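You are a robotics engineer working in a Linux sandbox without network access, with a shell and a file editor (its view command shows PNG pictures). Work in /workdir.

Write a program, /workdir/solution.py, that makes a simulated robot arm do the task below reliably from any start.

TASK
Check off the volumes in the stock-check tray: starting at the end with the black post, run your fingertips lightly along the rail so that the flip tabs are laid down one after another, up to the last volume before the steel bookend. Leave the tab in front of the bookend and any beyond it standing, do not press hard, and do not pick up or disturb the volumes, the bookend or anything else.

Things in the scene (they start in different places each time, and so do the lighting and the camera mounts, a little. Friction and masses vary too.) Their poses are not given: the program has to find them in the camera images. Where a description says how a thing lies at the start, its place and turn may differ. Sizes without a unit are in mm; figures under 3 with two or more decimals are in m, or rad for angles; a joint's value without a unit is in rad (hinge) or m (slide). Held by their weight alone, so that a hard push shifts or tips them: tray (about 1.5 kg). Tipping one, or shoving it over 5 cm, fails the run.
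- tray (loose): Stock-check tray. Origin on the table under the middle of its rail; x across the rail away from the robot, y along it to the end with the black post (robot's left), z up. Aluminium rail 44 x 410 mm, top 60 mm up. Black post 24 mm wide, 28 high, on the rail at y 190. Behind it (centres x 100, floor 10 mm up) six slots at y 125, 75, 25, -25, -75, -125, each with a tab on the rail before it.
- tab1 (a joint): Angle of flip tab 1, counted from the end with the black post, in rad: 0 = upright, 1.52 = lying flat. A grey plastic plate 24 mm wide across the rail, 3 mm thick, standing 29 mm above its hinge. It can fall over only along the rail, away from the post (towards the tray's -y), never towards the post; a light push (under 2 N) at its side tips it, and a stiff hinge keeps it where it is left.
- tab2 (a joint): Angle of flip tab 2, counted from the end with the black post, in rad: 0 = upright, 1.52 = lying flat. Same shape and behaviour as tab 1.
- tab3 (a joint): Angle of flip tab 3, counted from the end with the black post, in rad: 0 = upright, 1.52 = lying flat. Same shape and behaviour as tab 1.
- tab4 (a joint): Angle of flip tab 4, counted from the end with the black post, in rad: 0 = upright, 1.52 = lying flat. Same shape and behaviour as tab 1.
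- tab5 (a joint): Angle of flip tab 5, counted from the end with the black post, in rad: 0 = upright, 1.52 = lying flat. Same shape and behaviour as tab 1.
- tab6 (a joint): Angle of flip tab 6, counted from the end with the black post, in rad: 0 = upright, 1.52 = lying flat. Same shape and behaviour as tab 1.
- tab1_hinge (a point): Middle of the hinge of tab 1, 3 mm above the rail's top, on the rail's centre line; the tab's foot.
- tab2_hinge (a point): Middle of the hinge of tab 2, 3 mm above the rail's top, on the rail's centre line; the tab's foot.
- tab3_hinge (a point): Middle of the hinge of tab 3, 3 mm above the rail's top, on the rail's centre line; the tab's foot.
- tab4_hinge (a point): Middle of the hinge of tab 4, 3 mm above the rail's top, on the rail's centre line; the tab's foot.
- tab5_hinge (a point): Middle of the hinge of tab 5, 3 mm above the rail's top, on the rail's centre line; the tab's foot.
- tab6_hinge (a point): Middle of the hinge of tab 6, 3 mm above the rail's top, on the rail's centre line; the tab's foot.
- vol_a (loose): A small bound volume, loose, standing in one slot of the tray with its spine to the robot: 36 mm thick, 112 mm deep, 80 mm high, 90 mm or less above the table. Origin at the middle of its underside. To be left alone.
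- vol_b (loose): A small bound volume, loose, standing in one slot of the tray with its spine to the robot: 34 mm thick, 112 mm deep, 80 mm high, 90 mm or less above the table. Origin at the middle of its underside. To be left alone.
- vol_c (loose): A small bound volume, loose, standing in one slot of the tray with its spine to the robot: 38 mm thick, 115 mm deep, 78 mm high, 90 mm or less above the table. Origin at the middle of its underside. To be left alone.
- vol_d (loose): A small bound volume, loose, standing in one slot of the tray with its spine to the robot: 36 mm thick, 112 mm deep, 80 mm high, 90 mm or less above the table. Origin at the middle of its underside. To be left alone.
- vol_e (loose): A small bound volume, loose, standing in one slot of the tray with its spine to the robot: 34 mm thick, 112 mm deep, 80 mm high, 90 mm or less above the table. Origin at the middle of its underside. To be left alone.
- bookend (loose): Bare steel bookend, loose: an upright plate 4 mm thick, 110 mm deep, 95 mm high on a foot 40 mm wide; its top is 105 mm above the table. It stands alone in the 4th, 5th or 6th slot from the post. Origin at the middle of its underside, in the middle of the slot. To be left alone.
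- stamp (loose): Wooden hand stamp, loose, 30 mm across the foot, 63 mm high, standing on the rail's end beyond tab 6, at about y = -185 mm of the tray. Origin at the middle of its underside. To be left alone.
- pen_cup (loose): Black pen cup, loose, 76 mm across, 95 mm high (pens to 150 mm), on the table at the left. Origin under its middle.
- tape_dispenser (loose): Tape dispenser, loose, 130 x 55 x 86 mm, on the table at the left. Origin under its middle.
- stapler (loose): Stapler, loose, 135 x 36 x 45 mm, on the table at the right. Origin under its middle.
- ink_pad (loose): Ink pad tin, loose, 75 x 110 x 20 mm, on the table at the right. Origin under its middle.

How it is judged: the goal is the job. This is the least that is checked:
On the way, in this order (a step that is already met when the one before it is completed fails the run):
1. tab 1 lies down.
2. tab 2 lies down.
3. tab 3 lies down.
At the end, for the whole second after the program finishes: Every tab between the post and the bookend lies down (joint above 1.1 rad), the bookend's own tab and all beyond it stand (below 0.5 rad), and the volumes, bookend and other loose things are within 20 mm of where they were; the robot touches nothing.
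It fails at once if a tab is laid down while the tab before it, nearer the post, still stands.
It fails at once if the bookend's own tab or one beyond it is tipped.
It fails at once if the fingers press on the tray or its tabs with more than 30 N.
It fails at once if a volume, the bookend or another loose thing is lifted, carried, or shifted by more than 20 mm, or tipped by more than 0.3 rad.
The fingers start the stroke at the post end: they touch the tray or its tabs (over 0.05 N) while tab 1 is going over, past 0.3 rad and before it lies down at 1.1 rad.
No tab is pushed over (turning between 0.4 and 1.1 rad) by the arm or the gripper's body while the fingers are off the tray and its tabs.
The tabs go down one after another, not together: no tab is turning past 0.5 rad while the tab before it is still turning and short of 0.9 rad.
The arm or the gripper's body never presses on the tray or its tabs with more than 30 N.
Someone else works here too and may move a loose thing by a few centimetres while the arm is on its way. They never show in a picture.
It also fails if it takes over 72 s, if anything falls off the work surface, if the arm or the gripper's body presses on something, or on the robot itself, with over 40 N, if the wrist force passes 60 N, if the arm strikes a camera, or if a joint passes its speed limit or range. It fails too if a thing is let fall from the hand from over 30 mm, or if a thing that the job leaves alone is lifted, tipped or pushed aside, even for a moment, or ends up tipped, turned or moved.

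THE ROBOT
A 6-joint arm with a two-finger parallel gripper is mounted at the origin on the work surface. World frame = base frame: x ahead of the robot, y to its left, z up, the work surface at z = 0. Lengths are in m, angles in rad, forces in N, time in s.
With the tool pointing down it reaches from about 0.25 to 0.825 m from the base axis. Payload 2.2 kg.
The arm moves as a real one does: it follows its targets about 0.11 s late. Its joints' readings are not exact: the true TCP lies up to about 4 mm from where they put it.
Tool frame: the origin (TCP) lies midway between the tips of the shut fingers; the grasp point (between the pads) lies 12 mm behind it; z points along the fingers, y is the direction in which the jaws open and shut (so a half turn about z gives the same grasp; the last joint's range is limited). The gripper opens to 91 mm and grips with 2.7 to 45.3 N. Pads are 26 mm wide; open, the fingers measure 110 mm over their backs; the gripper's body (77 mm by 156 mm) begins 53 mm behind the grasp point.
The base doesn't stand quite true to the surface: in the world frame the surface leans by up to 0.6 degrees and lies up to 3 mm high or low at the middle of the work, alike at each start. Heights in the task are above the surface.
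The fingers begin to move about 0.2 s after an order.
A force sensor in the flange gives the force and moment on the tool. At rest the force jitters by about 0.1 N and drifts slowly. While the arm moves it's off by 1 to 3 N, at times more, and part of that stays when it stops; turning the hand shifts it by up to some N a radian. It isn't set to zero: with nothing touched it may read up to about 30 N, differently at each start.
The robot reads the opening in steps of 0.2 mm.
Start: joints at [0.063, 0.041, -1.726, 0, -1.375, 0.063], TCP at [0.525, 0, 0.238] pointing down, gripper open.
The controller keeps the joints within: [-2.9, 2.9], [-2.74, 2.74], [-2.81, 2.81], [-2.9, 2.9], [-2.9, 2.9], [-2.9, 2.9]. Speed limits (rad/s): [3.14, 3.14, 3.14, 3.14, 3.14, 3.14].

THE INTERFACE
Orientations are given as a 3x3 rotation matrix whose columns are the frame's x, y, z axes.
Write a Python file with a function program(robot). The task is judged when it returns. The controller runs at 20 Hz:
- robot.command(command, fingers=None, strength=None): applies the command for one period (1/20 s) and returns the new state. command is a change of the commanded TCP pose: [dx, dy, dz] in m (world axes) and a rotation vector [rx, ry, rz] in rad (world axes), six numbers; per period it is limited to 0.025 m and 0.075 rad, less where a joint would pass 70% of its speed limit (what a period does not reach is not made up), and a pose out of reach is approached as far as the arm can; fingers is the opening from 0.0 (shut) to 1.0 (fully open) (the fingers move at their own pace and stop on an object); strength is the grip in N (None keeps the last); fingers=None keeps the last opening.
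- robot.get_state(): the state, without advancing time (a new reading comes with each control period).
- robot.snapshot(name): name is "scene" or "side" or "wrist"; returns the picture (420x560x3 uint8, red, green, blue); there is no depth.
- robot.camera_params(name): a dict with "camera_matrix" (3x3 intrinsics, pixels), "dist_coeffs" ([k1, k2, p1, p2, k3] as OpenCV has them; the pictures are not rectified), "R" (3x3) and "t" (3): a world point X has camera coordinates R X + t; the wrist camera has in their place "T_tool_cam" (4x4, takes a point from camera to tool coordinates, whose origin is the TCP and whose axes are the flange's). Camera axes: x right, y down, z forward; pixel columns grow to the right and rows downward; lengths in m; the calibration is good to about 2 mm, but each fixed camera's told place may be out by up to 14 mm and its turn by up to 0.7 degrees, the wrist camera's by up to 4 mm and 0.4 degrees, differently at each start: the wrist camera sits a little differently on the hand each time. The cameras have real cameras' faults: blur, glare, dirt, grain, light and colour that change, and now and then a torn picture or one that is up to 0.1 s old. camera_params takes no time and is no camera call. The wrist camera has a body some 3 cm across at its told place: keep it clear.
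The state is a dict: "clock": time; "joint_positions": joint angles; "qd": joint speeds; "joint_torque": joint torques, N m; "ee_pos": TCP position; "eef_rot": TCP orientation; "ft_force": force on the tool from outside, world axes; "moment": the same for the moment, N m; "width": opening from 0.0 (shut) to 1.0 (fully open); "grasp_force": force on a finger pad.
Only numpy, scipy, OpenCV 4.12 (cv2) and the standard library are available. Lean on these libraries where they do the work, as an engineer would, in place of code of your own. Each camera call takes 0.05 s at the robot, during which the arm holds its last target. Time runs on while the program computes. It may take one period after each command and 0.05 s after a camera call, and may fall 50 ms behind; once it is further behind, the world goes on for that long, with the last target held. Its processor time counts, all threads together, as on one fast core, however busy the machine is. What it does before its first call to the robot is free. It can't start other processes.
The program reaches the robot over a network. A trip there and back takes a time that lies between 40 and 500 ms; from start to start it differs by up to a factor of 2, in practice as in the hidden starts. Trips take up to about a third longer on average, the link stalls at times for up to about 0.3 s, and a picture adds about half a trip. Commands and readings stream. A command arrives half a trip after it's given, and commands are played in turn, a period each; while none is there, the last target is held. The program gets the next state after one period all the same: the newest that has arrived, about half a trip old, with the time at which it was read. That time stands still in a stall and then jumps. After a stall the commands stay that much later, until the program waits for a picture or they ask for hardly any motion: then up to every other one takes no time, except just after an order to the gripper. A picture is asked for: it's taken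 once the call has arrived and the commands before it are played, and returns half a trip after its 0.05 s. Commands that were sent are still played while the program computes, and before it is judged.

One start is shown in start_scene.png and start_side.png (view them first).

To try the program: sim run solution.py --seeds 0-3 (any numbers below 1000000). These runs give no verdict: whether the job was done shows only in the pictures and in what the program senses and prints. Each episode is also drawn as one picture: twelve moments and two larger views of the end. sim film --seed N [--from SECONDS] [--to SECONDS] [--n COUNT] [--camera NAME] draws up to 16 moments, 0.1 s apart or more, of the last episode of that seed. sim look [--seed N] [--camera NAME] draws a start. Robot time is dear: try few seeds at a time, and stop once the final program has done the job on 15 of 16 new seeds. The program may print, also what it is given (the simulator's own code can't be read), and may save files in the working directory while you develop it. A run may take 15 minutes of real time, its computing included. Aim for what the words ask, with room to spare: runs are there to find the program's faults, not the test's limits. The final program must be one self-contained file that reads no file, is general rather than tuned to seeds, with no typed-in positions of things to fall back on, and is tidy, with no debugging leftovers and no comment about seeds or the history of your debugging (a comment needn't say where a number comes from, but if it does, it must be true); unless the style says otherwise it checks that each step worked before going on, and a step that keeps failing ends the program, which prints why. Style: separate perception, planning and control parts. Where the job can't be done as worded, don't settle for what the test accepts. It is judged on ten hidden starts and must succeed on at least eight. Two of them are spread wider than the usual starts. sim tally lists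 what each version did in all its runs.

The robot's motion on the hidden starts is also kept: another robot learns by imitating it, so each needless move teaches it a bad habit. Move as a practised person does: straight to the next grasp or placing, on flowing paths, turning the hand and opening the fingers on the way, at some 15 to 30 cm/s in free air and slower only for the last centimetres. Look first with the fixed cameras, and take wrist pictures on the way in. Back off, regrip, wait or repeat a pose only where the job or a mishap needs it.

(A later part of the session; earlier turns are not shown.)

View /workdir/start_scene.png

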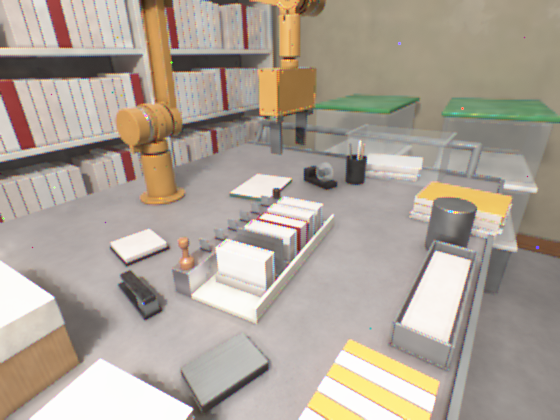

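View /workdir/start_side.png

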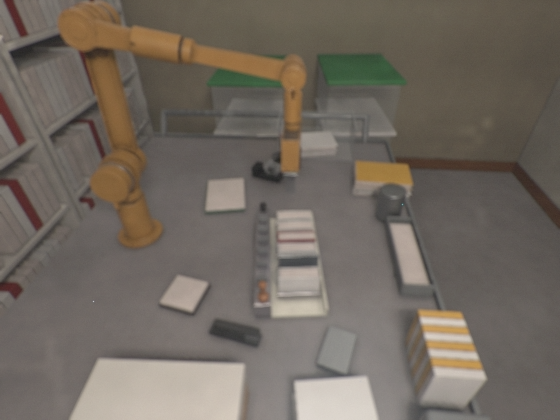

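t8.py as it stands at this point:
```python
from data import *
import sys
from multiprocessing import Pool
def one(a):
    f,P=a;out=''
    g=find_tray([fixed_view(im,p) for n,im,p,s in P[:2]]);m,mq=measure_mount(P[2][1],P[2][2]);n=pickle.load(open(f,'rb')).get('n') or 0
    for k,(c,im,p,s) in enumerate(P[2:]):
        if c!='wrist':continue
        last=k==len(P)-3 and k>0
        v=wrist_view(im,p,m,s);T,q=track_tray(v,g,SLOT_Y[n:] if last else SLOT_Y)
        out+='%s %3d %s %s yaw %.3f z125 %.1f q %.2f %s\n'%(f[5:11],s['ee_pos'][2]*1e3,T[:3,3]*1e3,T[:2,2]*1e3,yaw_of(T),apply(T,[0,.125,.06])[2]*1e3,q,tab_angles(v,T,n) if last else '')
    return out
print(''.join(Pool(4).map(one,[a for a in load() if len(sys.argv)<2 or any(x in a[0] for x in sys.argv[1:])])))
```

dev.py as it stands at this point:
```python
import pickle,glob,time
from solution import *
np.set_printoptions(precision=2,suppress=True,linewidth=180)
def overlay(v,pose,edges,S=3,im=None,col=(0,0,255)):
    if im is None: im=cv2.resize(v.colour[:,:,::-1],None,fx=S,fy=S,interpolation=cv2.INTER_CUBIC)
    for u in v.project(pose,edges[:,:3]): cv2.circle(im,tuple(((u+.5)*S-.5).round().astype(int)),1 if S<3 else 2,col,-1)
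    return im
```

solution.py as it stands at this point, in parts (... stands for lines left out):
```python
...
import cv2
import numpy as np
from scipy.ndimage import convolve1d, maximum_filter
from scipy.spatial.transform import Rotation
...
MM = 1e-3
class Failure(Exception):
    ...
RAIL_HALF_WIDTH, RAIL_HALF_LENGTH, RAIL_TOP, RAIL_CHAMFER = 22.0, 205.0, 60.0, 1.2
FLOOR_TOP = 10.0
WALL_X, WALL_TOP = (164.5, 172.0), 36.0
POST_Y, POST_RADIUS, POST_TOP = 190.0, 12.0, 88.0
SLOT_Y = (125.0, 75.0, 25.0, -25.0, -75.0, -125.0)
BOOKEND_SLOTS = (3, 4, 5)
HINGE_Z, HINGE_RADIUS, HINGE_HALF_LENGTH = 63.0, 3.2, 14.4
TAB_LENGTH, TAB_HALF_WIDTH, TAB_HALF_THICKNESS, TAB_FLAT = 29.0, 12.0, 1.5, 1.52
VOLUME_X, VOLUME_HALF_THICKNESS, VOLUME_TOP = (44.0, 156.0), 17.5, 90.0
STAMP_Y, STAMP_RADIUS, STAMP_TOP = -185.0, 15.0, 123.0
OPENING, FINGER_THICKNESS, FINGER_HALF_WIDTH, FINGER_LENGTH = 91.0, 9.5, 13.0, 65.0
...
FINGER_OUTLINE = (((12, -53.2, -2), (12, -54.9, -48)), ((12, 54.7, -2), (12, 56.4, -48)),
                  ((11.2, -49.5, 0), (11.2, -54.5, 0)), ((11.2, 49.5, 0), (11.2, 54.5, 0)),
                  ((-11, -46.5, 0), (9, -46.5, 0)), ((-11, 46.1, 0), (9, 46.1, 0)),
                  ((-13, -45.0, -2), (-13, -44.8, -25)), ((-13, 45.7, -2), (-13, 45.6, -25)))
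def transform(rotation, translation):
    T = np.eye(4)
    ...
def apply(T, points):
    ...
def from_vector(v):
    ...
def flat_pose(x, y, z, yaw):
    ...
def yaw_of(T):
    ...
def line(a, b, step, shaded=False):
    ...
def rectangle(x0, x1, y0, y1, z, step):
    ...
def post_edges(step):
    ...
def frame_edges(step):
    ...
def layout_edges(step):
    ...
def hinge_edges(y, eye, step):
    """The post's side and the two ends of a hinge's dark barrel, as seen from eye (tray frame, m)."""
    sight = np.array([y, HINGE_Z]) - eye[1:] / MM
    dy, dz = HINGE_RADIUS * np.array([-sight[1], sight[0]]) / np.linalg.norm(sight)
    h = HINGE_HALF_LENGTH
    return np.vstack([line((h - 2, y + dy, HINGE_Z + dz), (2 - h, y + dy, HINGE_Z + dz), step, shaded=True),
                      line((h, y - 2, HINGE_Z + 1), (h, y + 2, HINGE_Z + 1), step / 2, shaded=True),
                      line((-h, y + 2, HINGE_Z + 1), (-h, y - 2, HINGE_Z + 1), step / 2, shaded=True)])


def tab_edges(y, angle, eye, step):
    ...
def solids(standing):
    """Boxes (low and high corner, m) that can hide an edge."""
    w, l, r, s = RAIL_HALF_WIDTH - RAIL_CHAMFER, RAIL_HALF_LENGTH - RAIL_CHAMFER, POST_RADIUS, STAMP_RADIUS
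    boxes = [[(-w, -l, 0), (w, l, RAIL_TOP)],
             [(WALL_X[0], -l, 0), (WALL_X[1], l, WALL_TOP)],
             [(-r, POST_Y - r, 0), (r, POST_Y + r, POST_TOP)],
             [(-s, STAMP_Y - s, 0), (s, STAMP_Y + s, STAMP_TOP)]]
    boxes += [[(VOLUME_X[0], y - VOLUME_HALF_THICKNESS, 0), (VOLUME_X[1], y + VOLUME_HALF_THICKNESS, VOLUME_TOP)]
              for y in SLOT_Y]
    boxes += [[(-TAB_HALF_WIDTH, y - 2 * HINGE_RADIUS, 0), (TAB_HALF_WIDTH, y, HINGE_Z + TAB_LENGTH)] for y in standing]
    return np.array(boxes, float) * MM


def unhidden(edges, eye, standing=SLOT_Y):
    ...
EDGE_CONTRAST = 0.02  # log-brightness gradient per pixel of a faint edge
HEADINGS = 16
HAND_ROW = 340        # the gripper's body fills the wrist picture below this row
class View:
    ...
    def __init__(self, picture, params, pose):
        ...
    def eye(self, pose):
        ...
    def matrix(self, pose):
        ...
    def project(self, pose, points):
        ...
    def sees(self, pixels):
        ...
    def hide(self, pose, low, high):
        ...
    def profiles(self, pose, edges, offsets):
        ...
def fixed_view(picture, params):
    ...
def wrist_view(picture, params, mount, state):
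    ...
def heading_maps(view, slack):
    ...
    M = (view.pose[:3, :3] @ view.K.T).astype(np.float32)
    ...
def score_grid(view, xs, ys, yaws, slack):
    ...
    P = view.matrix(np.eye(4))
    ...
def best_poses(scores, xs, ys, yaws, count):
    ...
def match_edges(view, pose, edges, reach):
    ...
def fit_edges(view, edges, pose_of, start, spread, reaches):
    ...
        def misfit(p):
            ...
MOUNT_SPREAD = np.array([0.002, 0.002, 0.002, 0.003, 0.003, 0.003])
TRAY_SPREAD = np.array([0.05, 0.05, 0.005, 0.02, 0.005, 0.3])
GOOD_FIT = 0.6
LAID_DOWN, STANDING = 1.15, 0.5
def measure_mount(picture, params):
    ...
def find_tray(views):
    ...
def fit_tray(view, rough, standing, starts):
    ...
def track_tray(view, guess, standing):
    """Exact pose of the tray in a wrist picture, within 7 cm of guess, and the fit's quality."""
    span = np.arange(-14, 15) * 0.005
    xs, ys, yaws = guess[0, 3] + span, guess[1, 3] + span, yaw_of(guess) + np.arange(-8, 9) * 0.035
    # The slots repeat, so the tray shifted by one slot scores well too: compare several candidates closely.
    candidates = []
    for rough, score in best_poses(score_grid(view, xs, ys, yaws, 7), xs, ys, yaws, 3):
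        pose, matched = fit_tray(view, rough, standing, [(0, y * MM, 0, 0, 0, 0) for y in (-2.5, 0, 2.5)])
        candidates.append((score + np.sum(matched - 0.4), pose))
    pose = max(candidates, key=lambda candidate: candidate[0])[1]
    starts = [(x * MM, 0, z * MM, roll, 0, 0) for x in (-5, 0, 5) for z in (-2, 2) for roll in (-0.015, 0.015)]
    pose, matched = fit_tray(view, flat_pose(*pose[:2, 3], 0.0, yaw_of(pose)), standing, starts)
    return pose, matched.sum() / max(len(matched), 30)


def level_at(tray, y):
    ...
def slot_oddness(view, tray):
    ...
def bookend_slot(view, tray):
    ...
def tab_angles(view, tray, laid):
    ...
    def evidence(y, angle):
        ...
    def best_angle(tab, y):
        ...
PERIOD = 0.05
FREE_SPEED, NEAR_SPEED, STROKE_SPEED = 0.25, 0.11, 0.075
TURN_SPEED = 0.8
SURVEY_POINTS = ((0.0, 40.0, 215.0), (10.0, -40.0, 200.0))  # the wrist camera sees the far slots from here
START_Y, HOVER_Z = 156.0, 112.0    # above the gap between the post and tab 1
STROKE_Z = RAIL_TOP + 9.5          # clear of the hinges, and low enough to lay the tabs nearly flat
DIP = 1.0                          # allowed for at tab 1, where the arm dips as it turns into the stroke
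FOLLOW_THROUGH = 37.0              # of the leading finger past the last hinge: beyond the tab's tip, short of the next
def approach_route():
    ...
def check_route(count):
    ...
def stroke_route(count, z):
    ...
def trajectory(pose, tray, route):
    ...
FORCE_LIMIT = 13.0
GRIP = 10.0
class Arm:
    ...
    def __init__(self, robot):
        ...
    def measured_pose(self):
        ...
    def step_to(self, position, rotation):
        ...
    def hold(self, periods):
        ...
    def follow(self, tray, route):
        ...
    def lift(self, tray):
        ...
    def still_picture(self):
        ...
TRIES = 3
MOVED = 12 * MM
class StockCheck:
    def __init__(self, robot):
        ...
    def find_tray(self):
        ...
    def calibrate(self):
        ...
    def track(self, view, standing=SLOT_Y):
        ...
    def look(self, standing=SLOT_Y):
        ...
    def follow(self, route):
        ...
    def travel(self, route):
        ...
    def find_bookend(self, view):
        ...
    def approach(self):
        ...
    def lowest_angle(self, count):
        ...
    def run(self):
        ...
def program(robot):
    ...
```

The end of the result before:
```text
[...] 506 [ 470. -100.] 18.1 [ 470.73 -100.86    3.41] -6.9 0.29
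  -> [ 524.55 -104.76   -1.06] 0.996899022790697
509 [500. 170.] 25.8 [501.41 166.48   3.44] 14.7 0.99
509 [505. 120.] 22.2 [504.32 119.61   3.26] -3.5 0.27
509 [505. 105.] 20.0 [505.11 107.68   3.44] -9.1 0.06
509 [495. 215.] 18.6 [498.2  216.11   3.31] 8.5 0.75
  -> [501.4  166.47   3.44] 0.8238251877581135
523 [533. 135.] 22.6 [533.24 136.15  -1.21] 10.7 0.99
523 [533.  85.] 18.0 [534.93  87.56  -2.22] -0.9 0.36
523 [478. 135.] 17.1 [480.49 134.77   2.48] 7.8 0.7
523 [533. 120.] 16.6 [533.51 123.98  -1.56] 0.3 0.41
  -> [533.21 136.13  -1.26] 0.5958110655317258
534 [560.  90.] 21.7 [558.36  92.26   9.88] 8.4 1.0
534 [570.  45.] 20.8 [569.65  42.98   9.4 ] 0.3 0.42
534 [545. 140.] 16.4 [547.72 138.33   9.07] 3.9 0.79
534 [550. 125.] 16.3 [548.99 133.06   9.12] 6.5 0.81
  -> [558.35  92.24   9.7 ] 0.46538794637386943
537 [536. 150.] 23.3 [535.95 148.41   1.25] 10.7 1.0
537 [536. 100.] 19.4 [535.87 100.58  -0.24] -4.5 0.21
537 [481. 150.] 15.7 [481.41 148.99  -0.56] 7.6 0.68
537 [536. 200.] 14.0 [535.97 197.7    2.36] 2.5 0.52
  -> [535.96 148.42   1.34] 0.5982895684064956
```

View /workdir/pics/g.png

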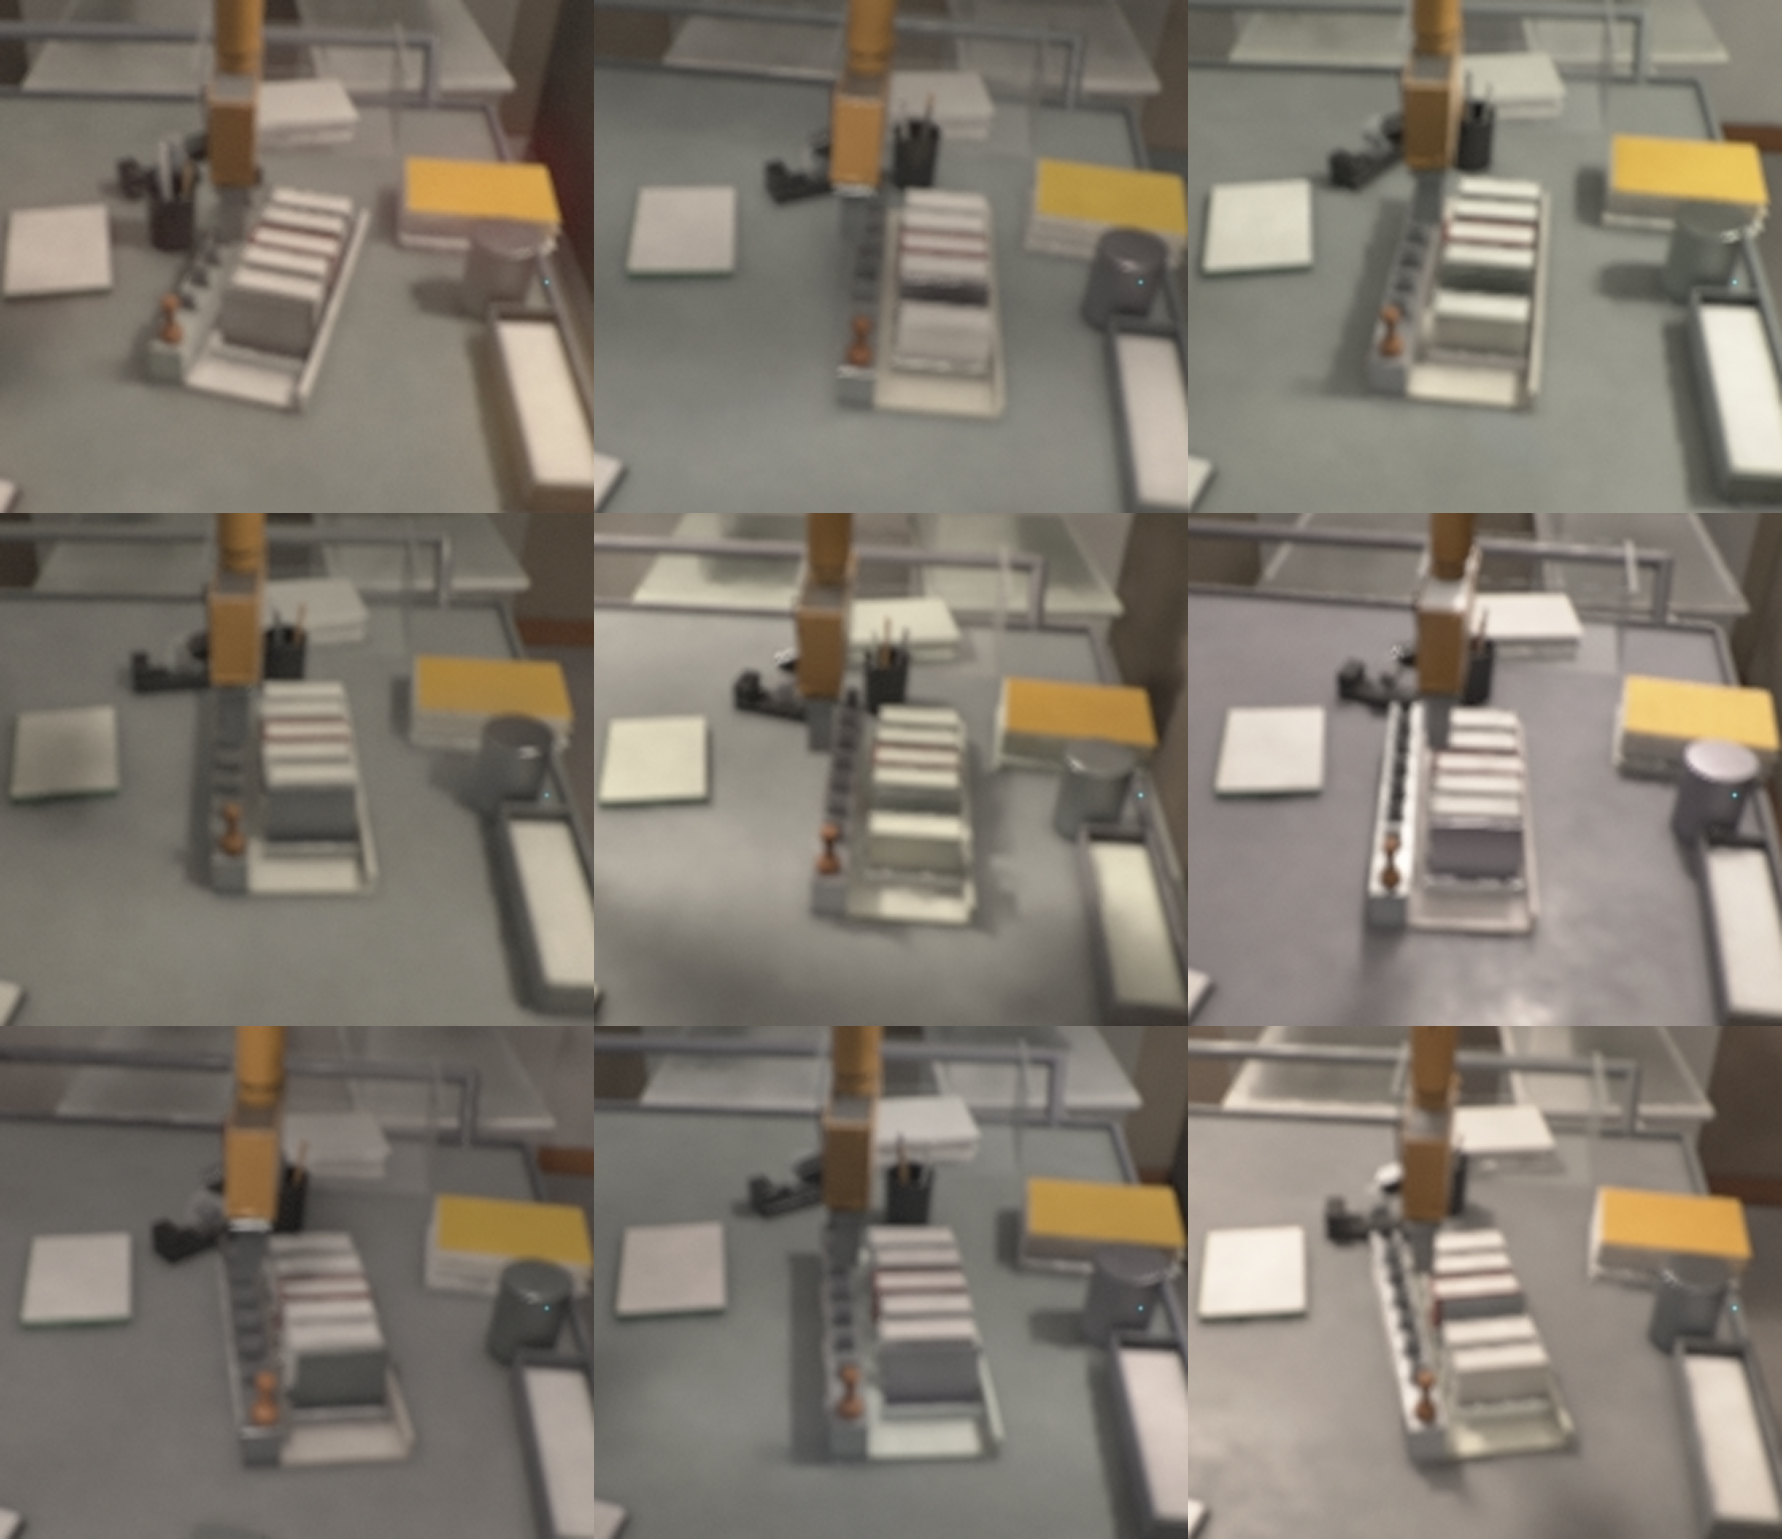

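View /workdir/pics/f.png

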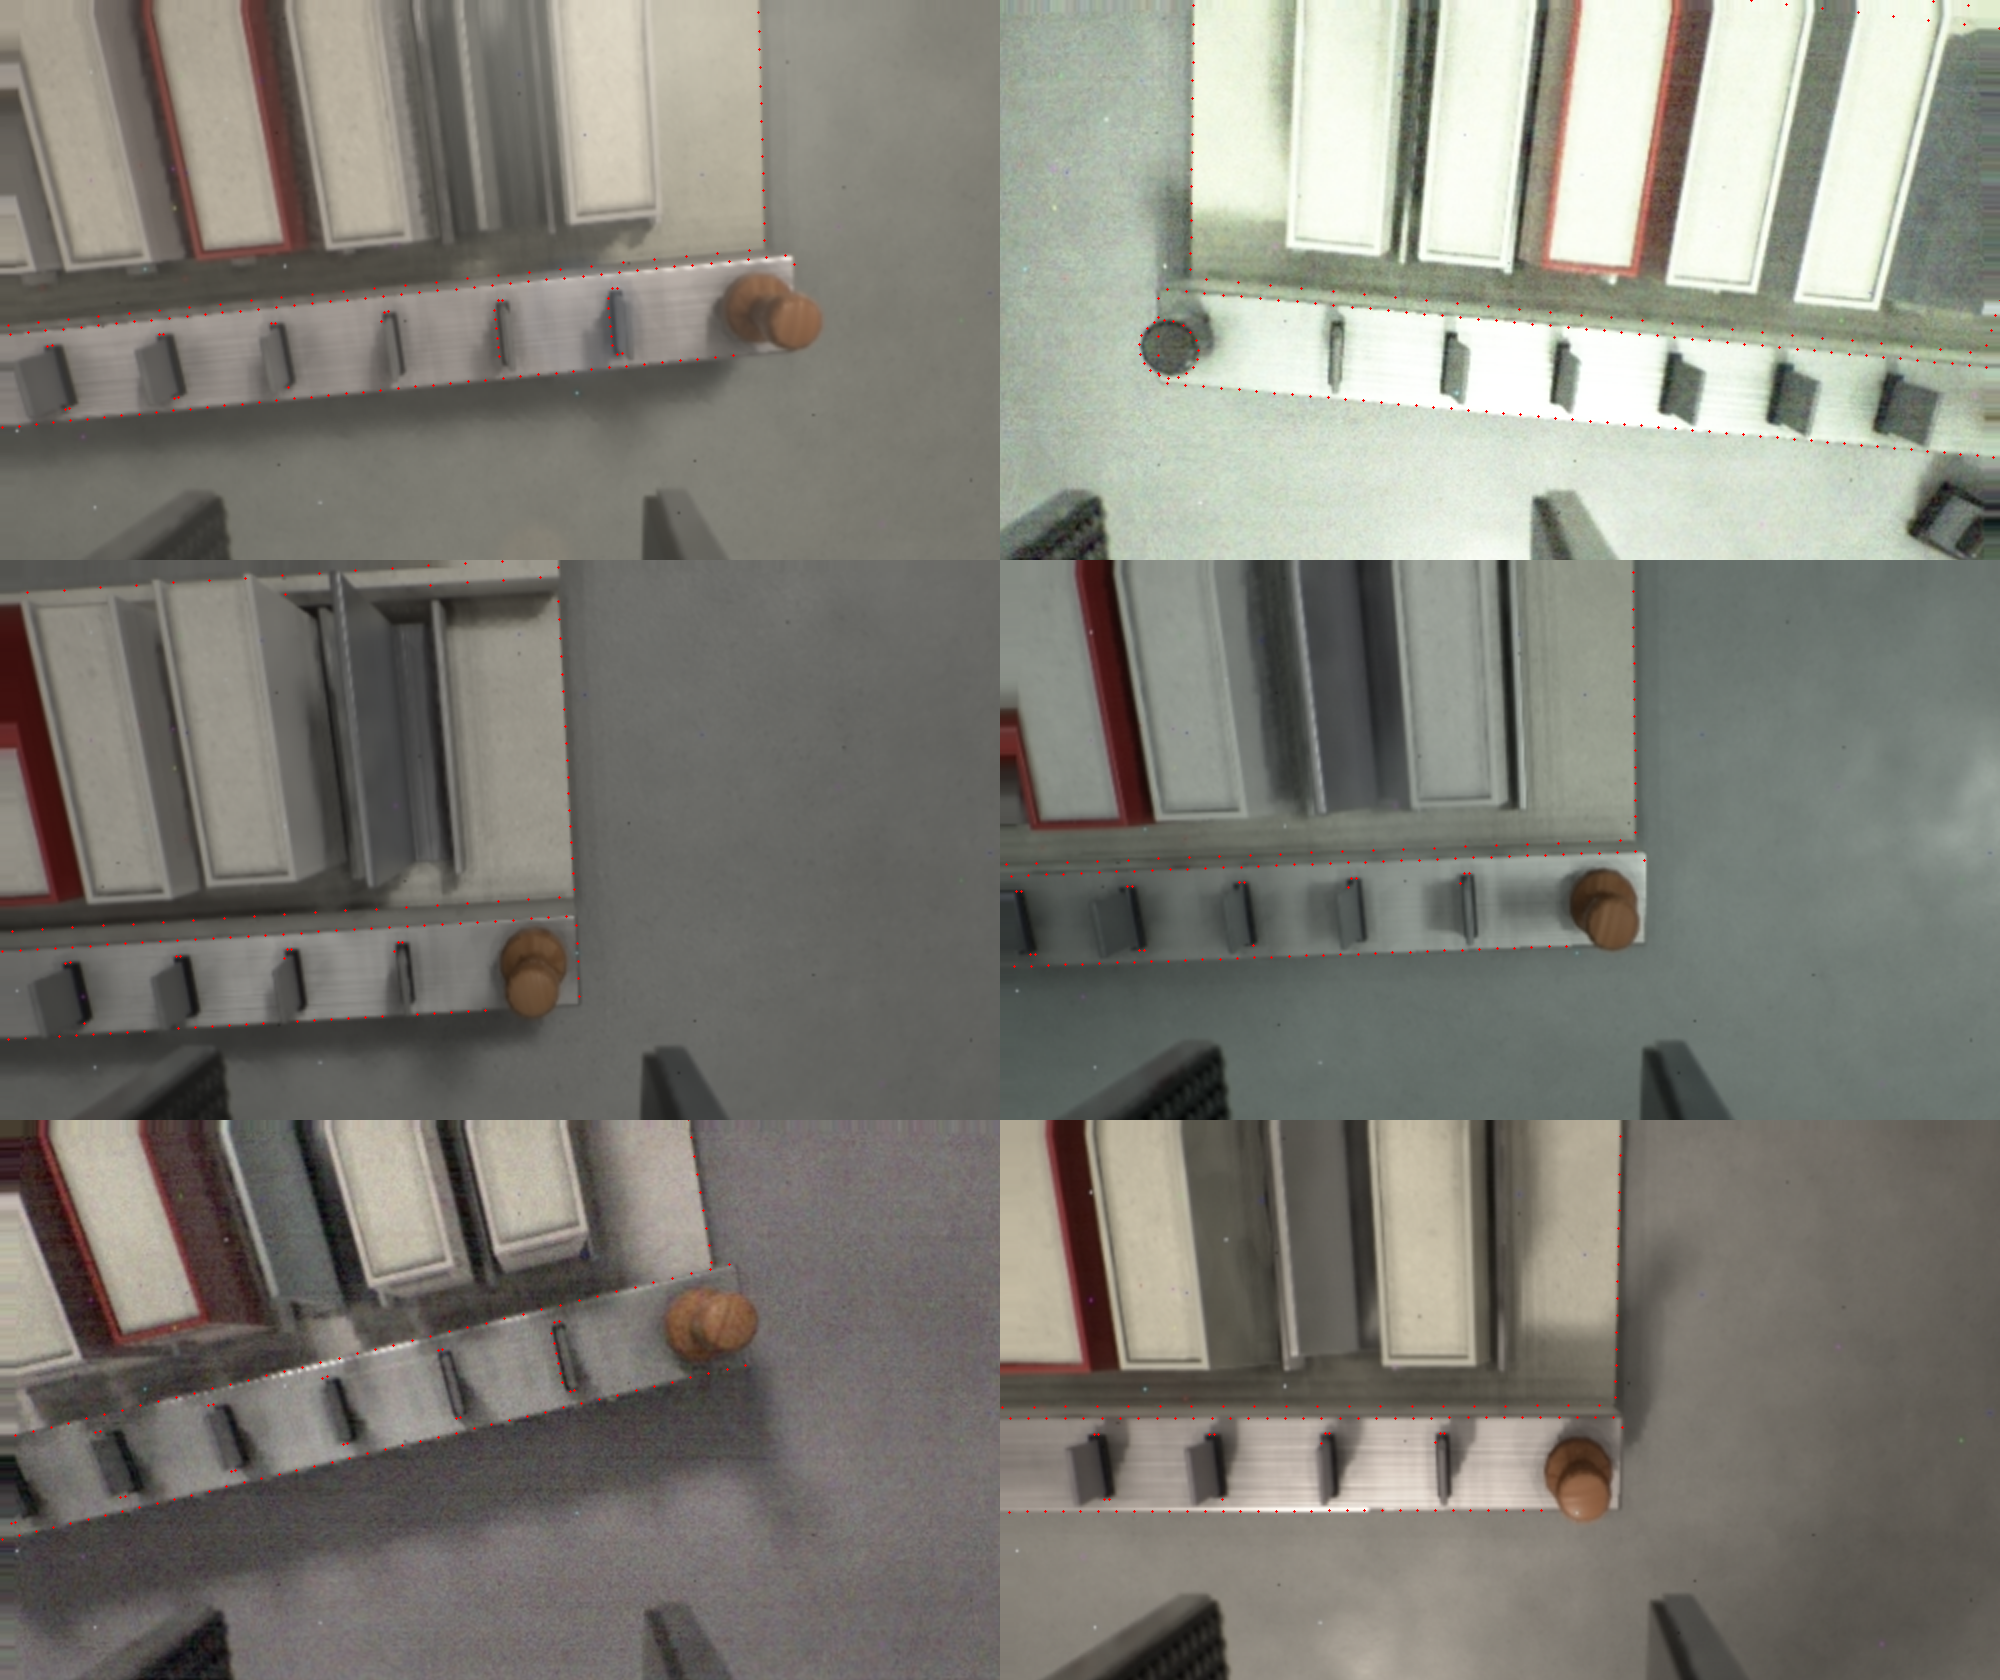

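```bash
cd /workdir; python3 - <<'E'
s=open('solution.py').read()
def rep(a,b):
    global s
    assert a in s,a
    s=s.replace(a,b)
rep("The post's side and the two ends of a hinge's dark barrel","Outline of a hinge's dark barrel")
rep('''step, shaded=True),
                      line((h, y - 2''','''step, shaded=True),
                      line((2 - h, y - dy, HINGE_Z - dz), (h - 2, y - dy, HINGE_Z - dz), step, shaded=True),
                      line((h, y - 2''')
rep('''    boxes += [[(-TAB_HALF_WIDTH, y - 2 * HINGE_RADIUS, 0), (TAB_HALF_WIDTH, y, HINGE_Z + TAB_LENGTH)] for y in standing]
''','''    t, top = TAB_HALF_WIDTH, HINGE_Z + TAB_LENGTH
    for y in SLOT_Y:
        if y in standing:  # a standing tab may lean a little
            boxes += [[(-t, y - TAB_HALF_THICKNESS, 0), (t, y, top)], [(-t, y - 7, top - 8), (t, y, top)]]
        else:
            boxes += [[(-t, y - TAB_LENGTH, 0), (t, y, HINGE_Z + HINGE_RADIUS)]]
''')
rep('''    """Boxes (low and high corner, m) that can hide an edge."""''','''    """Boxes (low and high corner, m) that can hide an edge; standing lists the y of the standing tabs."""''')
rep("max(len(matched), 30)","max(len(matched), 25)")
open('solution.py','w').write(s)
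E
OMP_NUM_THREADS=1 python3 t8.py r_ e_; sed -i 's/^TOUCH=True/TOUCH=False/' wrap_tail.py; cat solution.py wrap_tail.py > devrun.py; for s in 542 537 534 555 527 506; do sim run devrun.py --seeds $s-$s & done | cat; wait
```

```text
e_3668 237 [590.03  13.86  -0.08] [  3.3  -17.73] yaw 0.221 z125 62.2 q 0.90 
e_3668 112 [589.24  12.59  -0.87] [ -0.02 -16.03] yaw 0.218 z125 61.1 q 0.95 
e_3668  68 [589.49  12.51  -0.71] [  1.01 -20.6 ] yaw 0.217 z125 61.8 q 0.86 
e_3668 189 [590.32  12.93   0.87] [ -3.98 -11.6 ] yaw 0.219 z125 62.2 q 0.92 [1.28 1.32 1.24 1.32 1.24 0.04]
e_7a2b 237 [545.53   2.24   1.05] [ -4.78 -16.28] yaw -0.248 z125 63.2 q 0.95 
e_7a2b 112 [544.38   2.34  -2.  ] [ -4.74 -22.04] yaw -0.252 z125 60.8 q 0.95 
e_7a2b  66 [543.88   2.16  -2.62] [ -9.74 -28.96] yaw -0.254 z125 61.2 q 0.82 
e_7a2b 188 [544.7    2.81  -1.19] [ -4.49 -22.59] yaw -0.250 z125 61.7 q 0.95 [1.32 1.24 1.36 0.2  0.   0.08]
r_a0b2 237 [549.    40.11   0.71] [-2.23 -7.41] yaw -0.114 z125 61.7 q 1.00 
r_a0b2 111 [547.71  40.1   -1.2 ] [ -5.   -20.36] yaw -0.118 z125 61.4 q 0.93 
r_a0b2 202 [549.19  40.82   1.73] [ -5.6  -12.88] yaw -0.116 z125 63.4 q 0.94 [1.24 1.24 1.24 1.2  0.2  0.12]
r_bb0f 237 [453.85 -23.75   0.01] [ -4.91 -15.92] yaw -0.213 z125 62.1 q 0.91 
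r_bb0f 115 [452.56 -24.18  -3.61] [ -2.79 -20.02] yaw -0.214 z125 58.9 q 0.93 
r_bb0f 209 [453.86 -23.14   0.47] [ -3.98 -17.51] yaw -0.213 z125 62.7 q 0.98 [1.52 1.52 1.32 1.32 1.52 0.16]
r_cd42 237 [475.93 -33.36   0.19] [ -8.57 -11.02] yaw -0.213 z125 61.8 q 0.93 
r_cd42 115 [472.89 -33.49  -2.58] [ -4.26 -17.83] yaw -0.216 z125 59.7 q 0.93 
r_cd42 190 [475.98 -33.2   -0.09] [-12.6  -10.59] yaw -0.213 z125 61.5 q 0.96 [1.2  1.32 1.16 0.16 0.2  0.08]
r_d9f7 237 [457.21  35.     1.44] [ -1.83 -12.4 ] yaw -0.141 z125 63.0 q 0.99 
r_d9f7 116 [455.63  35.48  -1.31] [ -1.51 -16.84] yaw -0.148 z125 60.8 q 0.85 
r_d9f7 211 [457.04  35.61   1.04] [ -2.29 -11.15] yaw -0.140 z125 62.5 q 1.00 [1.52 1.52 1.16 1.24 1.16 0.04]
r_e055 237 [582.55 -10.78   0.89] [ -2.68 -14.3 ] yaw 0.033 z125 62.7 q 0.91 
r_e055 115 [581.3  -11.29  -1.57] [ -2.9  -22.13] yaw 0.028 z125 61.2 q 0.89 
r_e055 191 [581.9  -10.8   -0.69] [ -3.01 -23.37] yaw 0.029 z125 62.2 q 0.82 [1.2  1.16 1.28 0.   0.2  0.08]
r_f020 237 [532.82 -93.2   -1.37] [ -2.43 -18.59] yaw -0.069 z125 61.0 q 0.91 
r_f020 113 [532.22 -94.14  -2.26] [ -1.65 -17.18] yaw -0.070 z125 59.9 q 0.95 
r_f020 210 [533.62 -93.99   0.31] [ -1.66 -13.64] yaw -0.069 z125 62.0 q 0.99 [1.28 1.52 1.4  1.28 1.28 0.04]

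seed 537: ran (9.98 s, 0.58 s of it while the program computed)
  peaks (forces smoothed over 0.04 s; joint_speed as a share of its limit): {'wrist_N': 2.17, 'joint_speed': 0.14}
  printed:
    t 1.15 [536.  148.5   1.8] yaw 0.000 [-1.1 -8.1] z125 62.8 q 1.00
    odd [ nan  nan 0.02 0.02 0.59 0.04]
    t 3.54 [533.2 148.5  -0.6] yaw -0.001 [  0.6 -19.5] z125 61.8 q 0.92
    t 8.61 [535.1 148.8   2.4] yaw 0.001 [ -3.8 -12.7] z125 63.9 q 0.99
    tabs [1.28 1.28 1.2  1.28 0.16 0.12]
    DONE 4 8.6083
    2f9418
seed 534: ran (9.17 s, 0.84 s of it while the program computed)
  peaks (forces smoothed over 0.04 s; joint_speed as a share of its limit): {'wrist_N': 1.93, 'joint_speed': 0.13}
  printed:
    t 1.28 [557.8  90.9   1. ] yaw 0.224 [ 0.8 -5.2] z125 61.7 q 0.94
    odd [ nan  nan 0.02 0.55 0.03 0.02]
    t 3.42 [556.2  90.9  -0.6] yaw 0.216 [  2.7 -20. ] z125 61.9 q 0.87
    t 7.75 [557.2  91.2   0.4] yaw 0.223 [  0.1 -20. ] z125 62.8 q 0.79
    tabs [1.52 1.24 1.16 0.08 0.04 0.  ]
    DONE 3 7.8
    faef53
seed 506: ran (10.52 s, 0.68 s of it while the program computed)
  peaks (forces smoothed over 0.04 s; joint_speed as a share of its limit): {'wrist_N': 2.33, 'joint_speed': 0.14}
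  printed:
    t 1.33 [ 524.6 -104.7   -1. ] yaw -0.094 [ -1.9 -19. ] z125 61.3 q 1.00
    odd [0.02 0.01 0.01 0.01 0.01 0.7 ]
    t 3.09 [ 523.2 -105.1   -2.4] yaw -0.096 [ -3.3 -18.6] z125 60.0 q 0.89
    t 9.03 [ 524.6 -105.7    0.3] yaw -0.092 [ 2.9 -8.4] z125 61.3 q 0.95
    tabs [1.4  1.36 1.32 1.28 1.2  0.04]
    DONE 5 9.0917
    34c584
seed 542: ran (11.12 s, 0.62 s of it while the program computed)
  peaks (forces smoothed over 0.04 s; joint_speed as a share of its limit): {'wrist_N': 2.1, 'joint_speed': 0.19}
  printed:
    t 1.32 [492.2 173.4   2.3] yaw -0.238 [ -2.3 -11.1] z125 63.7 q 0.98
    odd [ nan  nan 0.03 0.03 0.03 0.53]
    t 3.88 [491.2 173.5  -0.1] yaw -0.246 [ -4.4 -14.4] z125 61.8 q 0.87
    t 9.67 [491.3 174.5   1.6] yaw -0.242 [ -5.2 -14.4] z125 63.5 q 0.98
    tabs [1.4  1.4  1.4  1.4  1.52 0.16]
    DONE 5 9.6667
    8ae5cd
seed 534 drawn, picture: /workdir/pics/film_28_534.png
1 run
seed 537 drawn, picture: /workdir/pics/film_30_537.png
1 run
seed 506 drawn, picture: /workdir/pics/film_31_506.png
1 run
seed 542 drawn, picture: /workdir/pics/film_32_542.png
1 run
seed 527: ran (12.37 s, 1.1 s of it while the program computed)
  peaks (forces smoothed over 0.04 s; joint_speed as a share of its limit): {'wrist_N': 2.31, 'joint_speed': 0.13}
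  printed:
    t 1.63 [ 576.2 -100.8   -1.3] yaw 0.007 [  1.3 -16.2] z125 60.7 q 0.99
    odd [0.08 0.04 0.01 0.01 0.01  nan]
    t 3.17 [ 578.  -101.3   -0.3] yaw 0.006 [-11.1 -14.7] z125 61.5 q 0.96
    odd [0.06 0.04 0.01 0.02 0.02 0.76]
    t 4.98 [ 575.8 -101.9   -2.2] yaw 0.003 [ -6.7 -18.2] z125 60.0 q 0.93
    t 10.90 [ 577.8 -101.6   -0.1] yaw 0.007 [ -7.1 -12.3] z125 61.5 q 1.00
    tabs [1.28 1.32 1.2  1.24 1.16 0.08]
    DONE 5 10.9583
    3effd2
seed 555: ran (12.2 s, 0.93 s of it while the program computed)
  peaks (forces smoothed over 0.04 s; joint_speed as a share of its limit): {'wrist_N': 2.55, 'joint_speed': 0.2}
  printed:
    t 1.44 [ 454.3 -140.9   -1.7] yaw 0.106 [ -0.8 -11.2] z125 59.7 q 0.87
    odd [0.1  0.06 0.01 0.07 0.06  nan]
    t 3.15 [ 454.4 -141.8   -0.7] yaw 0.110 [-8.1 -8.8] z125 60.2 q 0.90
    odd [0.05 0.02 0.02 0.03 0.04 0.43]
    t 4.95 [ 452.4 -142.    -3. ] yaw 0.109 [  4.  -15.2] z125 58.9 q 0.93
    t 10.75 [ 454.4 -142.1   -0.3] yaw 0.108 [-1.3 -2.1] z125 60.0 q 0.89
    tabs [1.36 1.32 1.32 1.24 1.52 0.12]
    DONE 5 10.8083
    aa6bde
seed 527 drawn, picture: /workdir/pics/film_27_527.png
1 run
seed 555 drawn, picture: /workdir/pics/film_29_555.png
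1 run
```

View /workdir/pics/film_32_542.png

```bash
cd /workdir; cat > t15.py <<'E'
from dev import *
for f in sorted(glob.glob('data/r_*.pkl')):
    L=pickle.load(open(f,'rb'));P=L['pics'];g=L['log']
    t0=g[0][2]['clock'];ts=next(s['clock'] for n,c,s in g if s['width']<.01)
    dev=[max([np.linalg.norm(s['ft_force']-P[k-1][3]['ft_force']) for n,c,s in g if n==k] or [0]) for k in range(3,len(P))]
    print(f,'shut after %.2f'%(ts-t0),'qd',np.array([np.abs(p[3]['qd']).max()*100 for p in P[2:]]),'w',[round(p[3]['width'],2) for p in P[3:]],'dF',np.array(dev))
E
python3 t15.py
```

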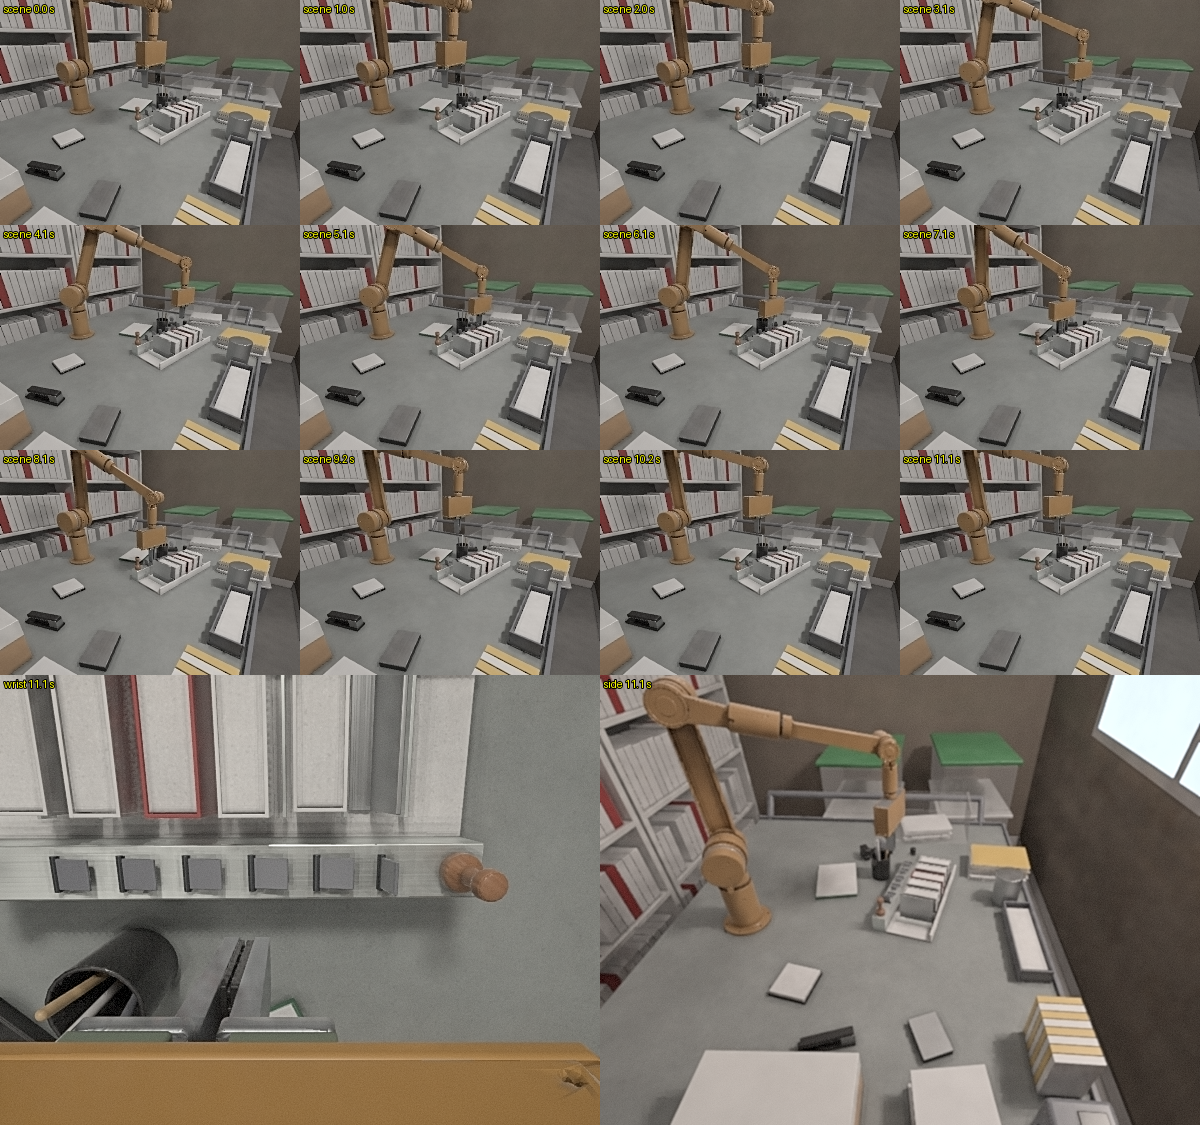

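```text
data/r_2f9418.pkl shut after 1.23 qd [0.1  0.34 0.7 ] w [0.0, 0.0] dF [2.89 4.3 ]
data/r_34c584.pkl shut after 1.75 qd [0.18 0.37 0.05] w [0.0, 0.0] dF [1.86 3.73]
data/r_3effd2.pkl shut after 1.53 qd [0.13 0.16 0.15 0.2 ] w [0.0, 0.0, 0.0] dF [2.5  2.2  4.51]
data/r_8ae5cd.pkl shut after 1.30 qd [0.1  0.51 0.48] w [0.0, 0.0] dF [3.3  3.86]
data/r_a0b218.pkl shut after 1.20 qd [0.11 0.55 0.41] w [0.0, 0.0] dF [2.45 3.34]
data/r_aa6bde.pkl shut after 1.69 qd [0.12 0.27 0.32 0.22] w [0.0, 0.0, 0.0] dF [2.62 2.91 4.17]
data/r_bb0f5f.pkl shut after 1.32 qd [0.1  0.47 0.57] w [0.0, 0.0] dF [2.18 4.69]
data/r_cd4232.pkl shut after 1.25 qd [0.05 0.55 0.31] w [0.0, 0.0] dF [2.25 4.73]
data/r_d9f74a.pkl shut after 1.31 qd [0.07 0.37 0.33] w [0.0, 0.0] dF [3.82 3.07]
data/r_e0550c.pkl shut after 1.24 qd [0.05 0.32 0.24] w [0.0, 0.0] dF [3.23 4.47]
data/r_f0207d.pkl shut after 1.77 qd [0.06 0.71 0.29] w [0.0, 0.0] dF [2.39 3.39]
data/r_faef53.pkl shut after 1.24 qd [0.13 0.35 0.37] w [0.0, 0.0] dF [2.33 3.54]
```

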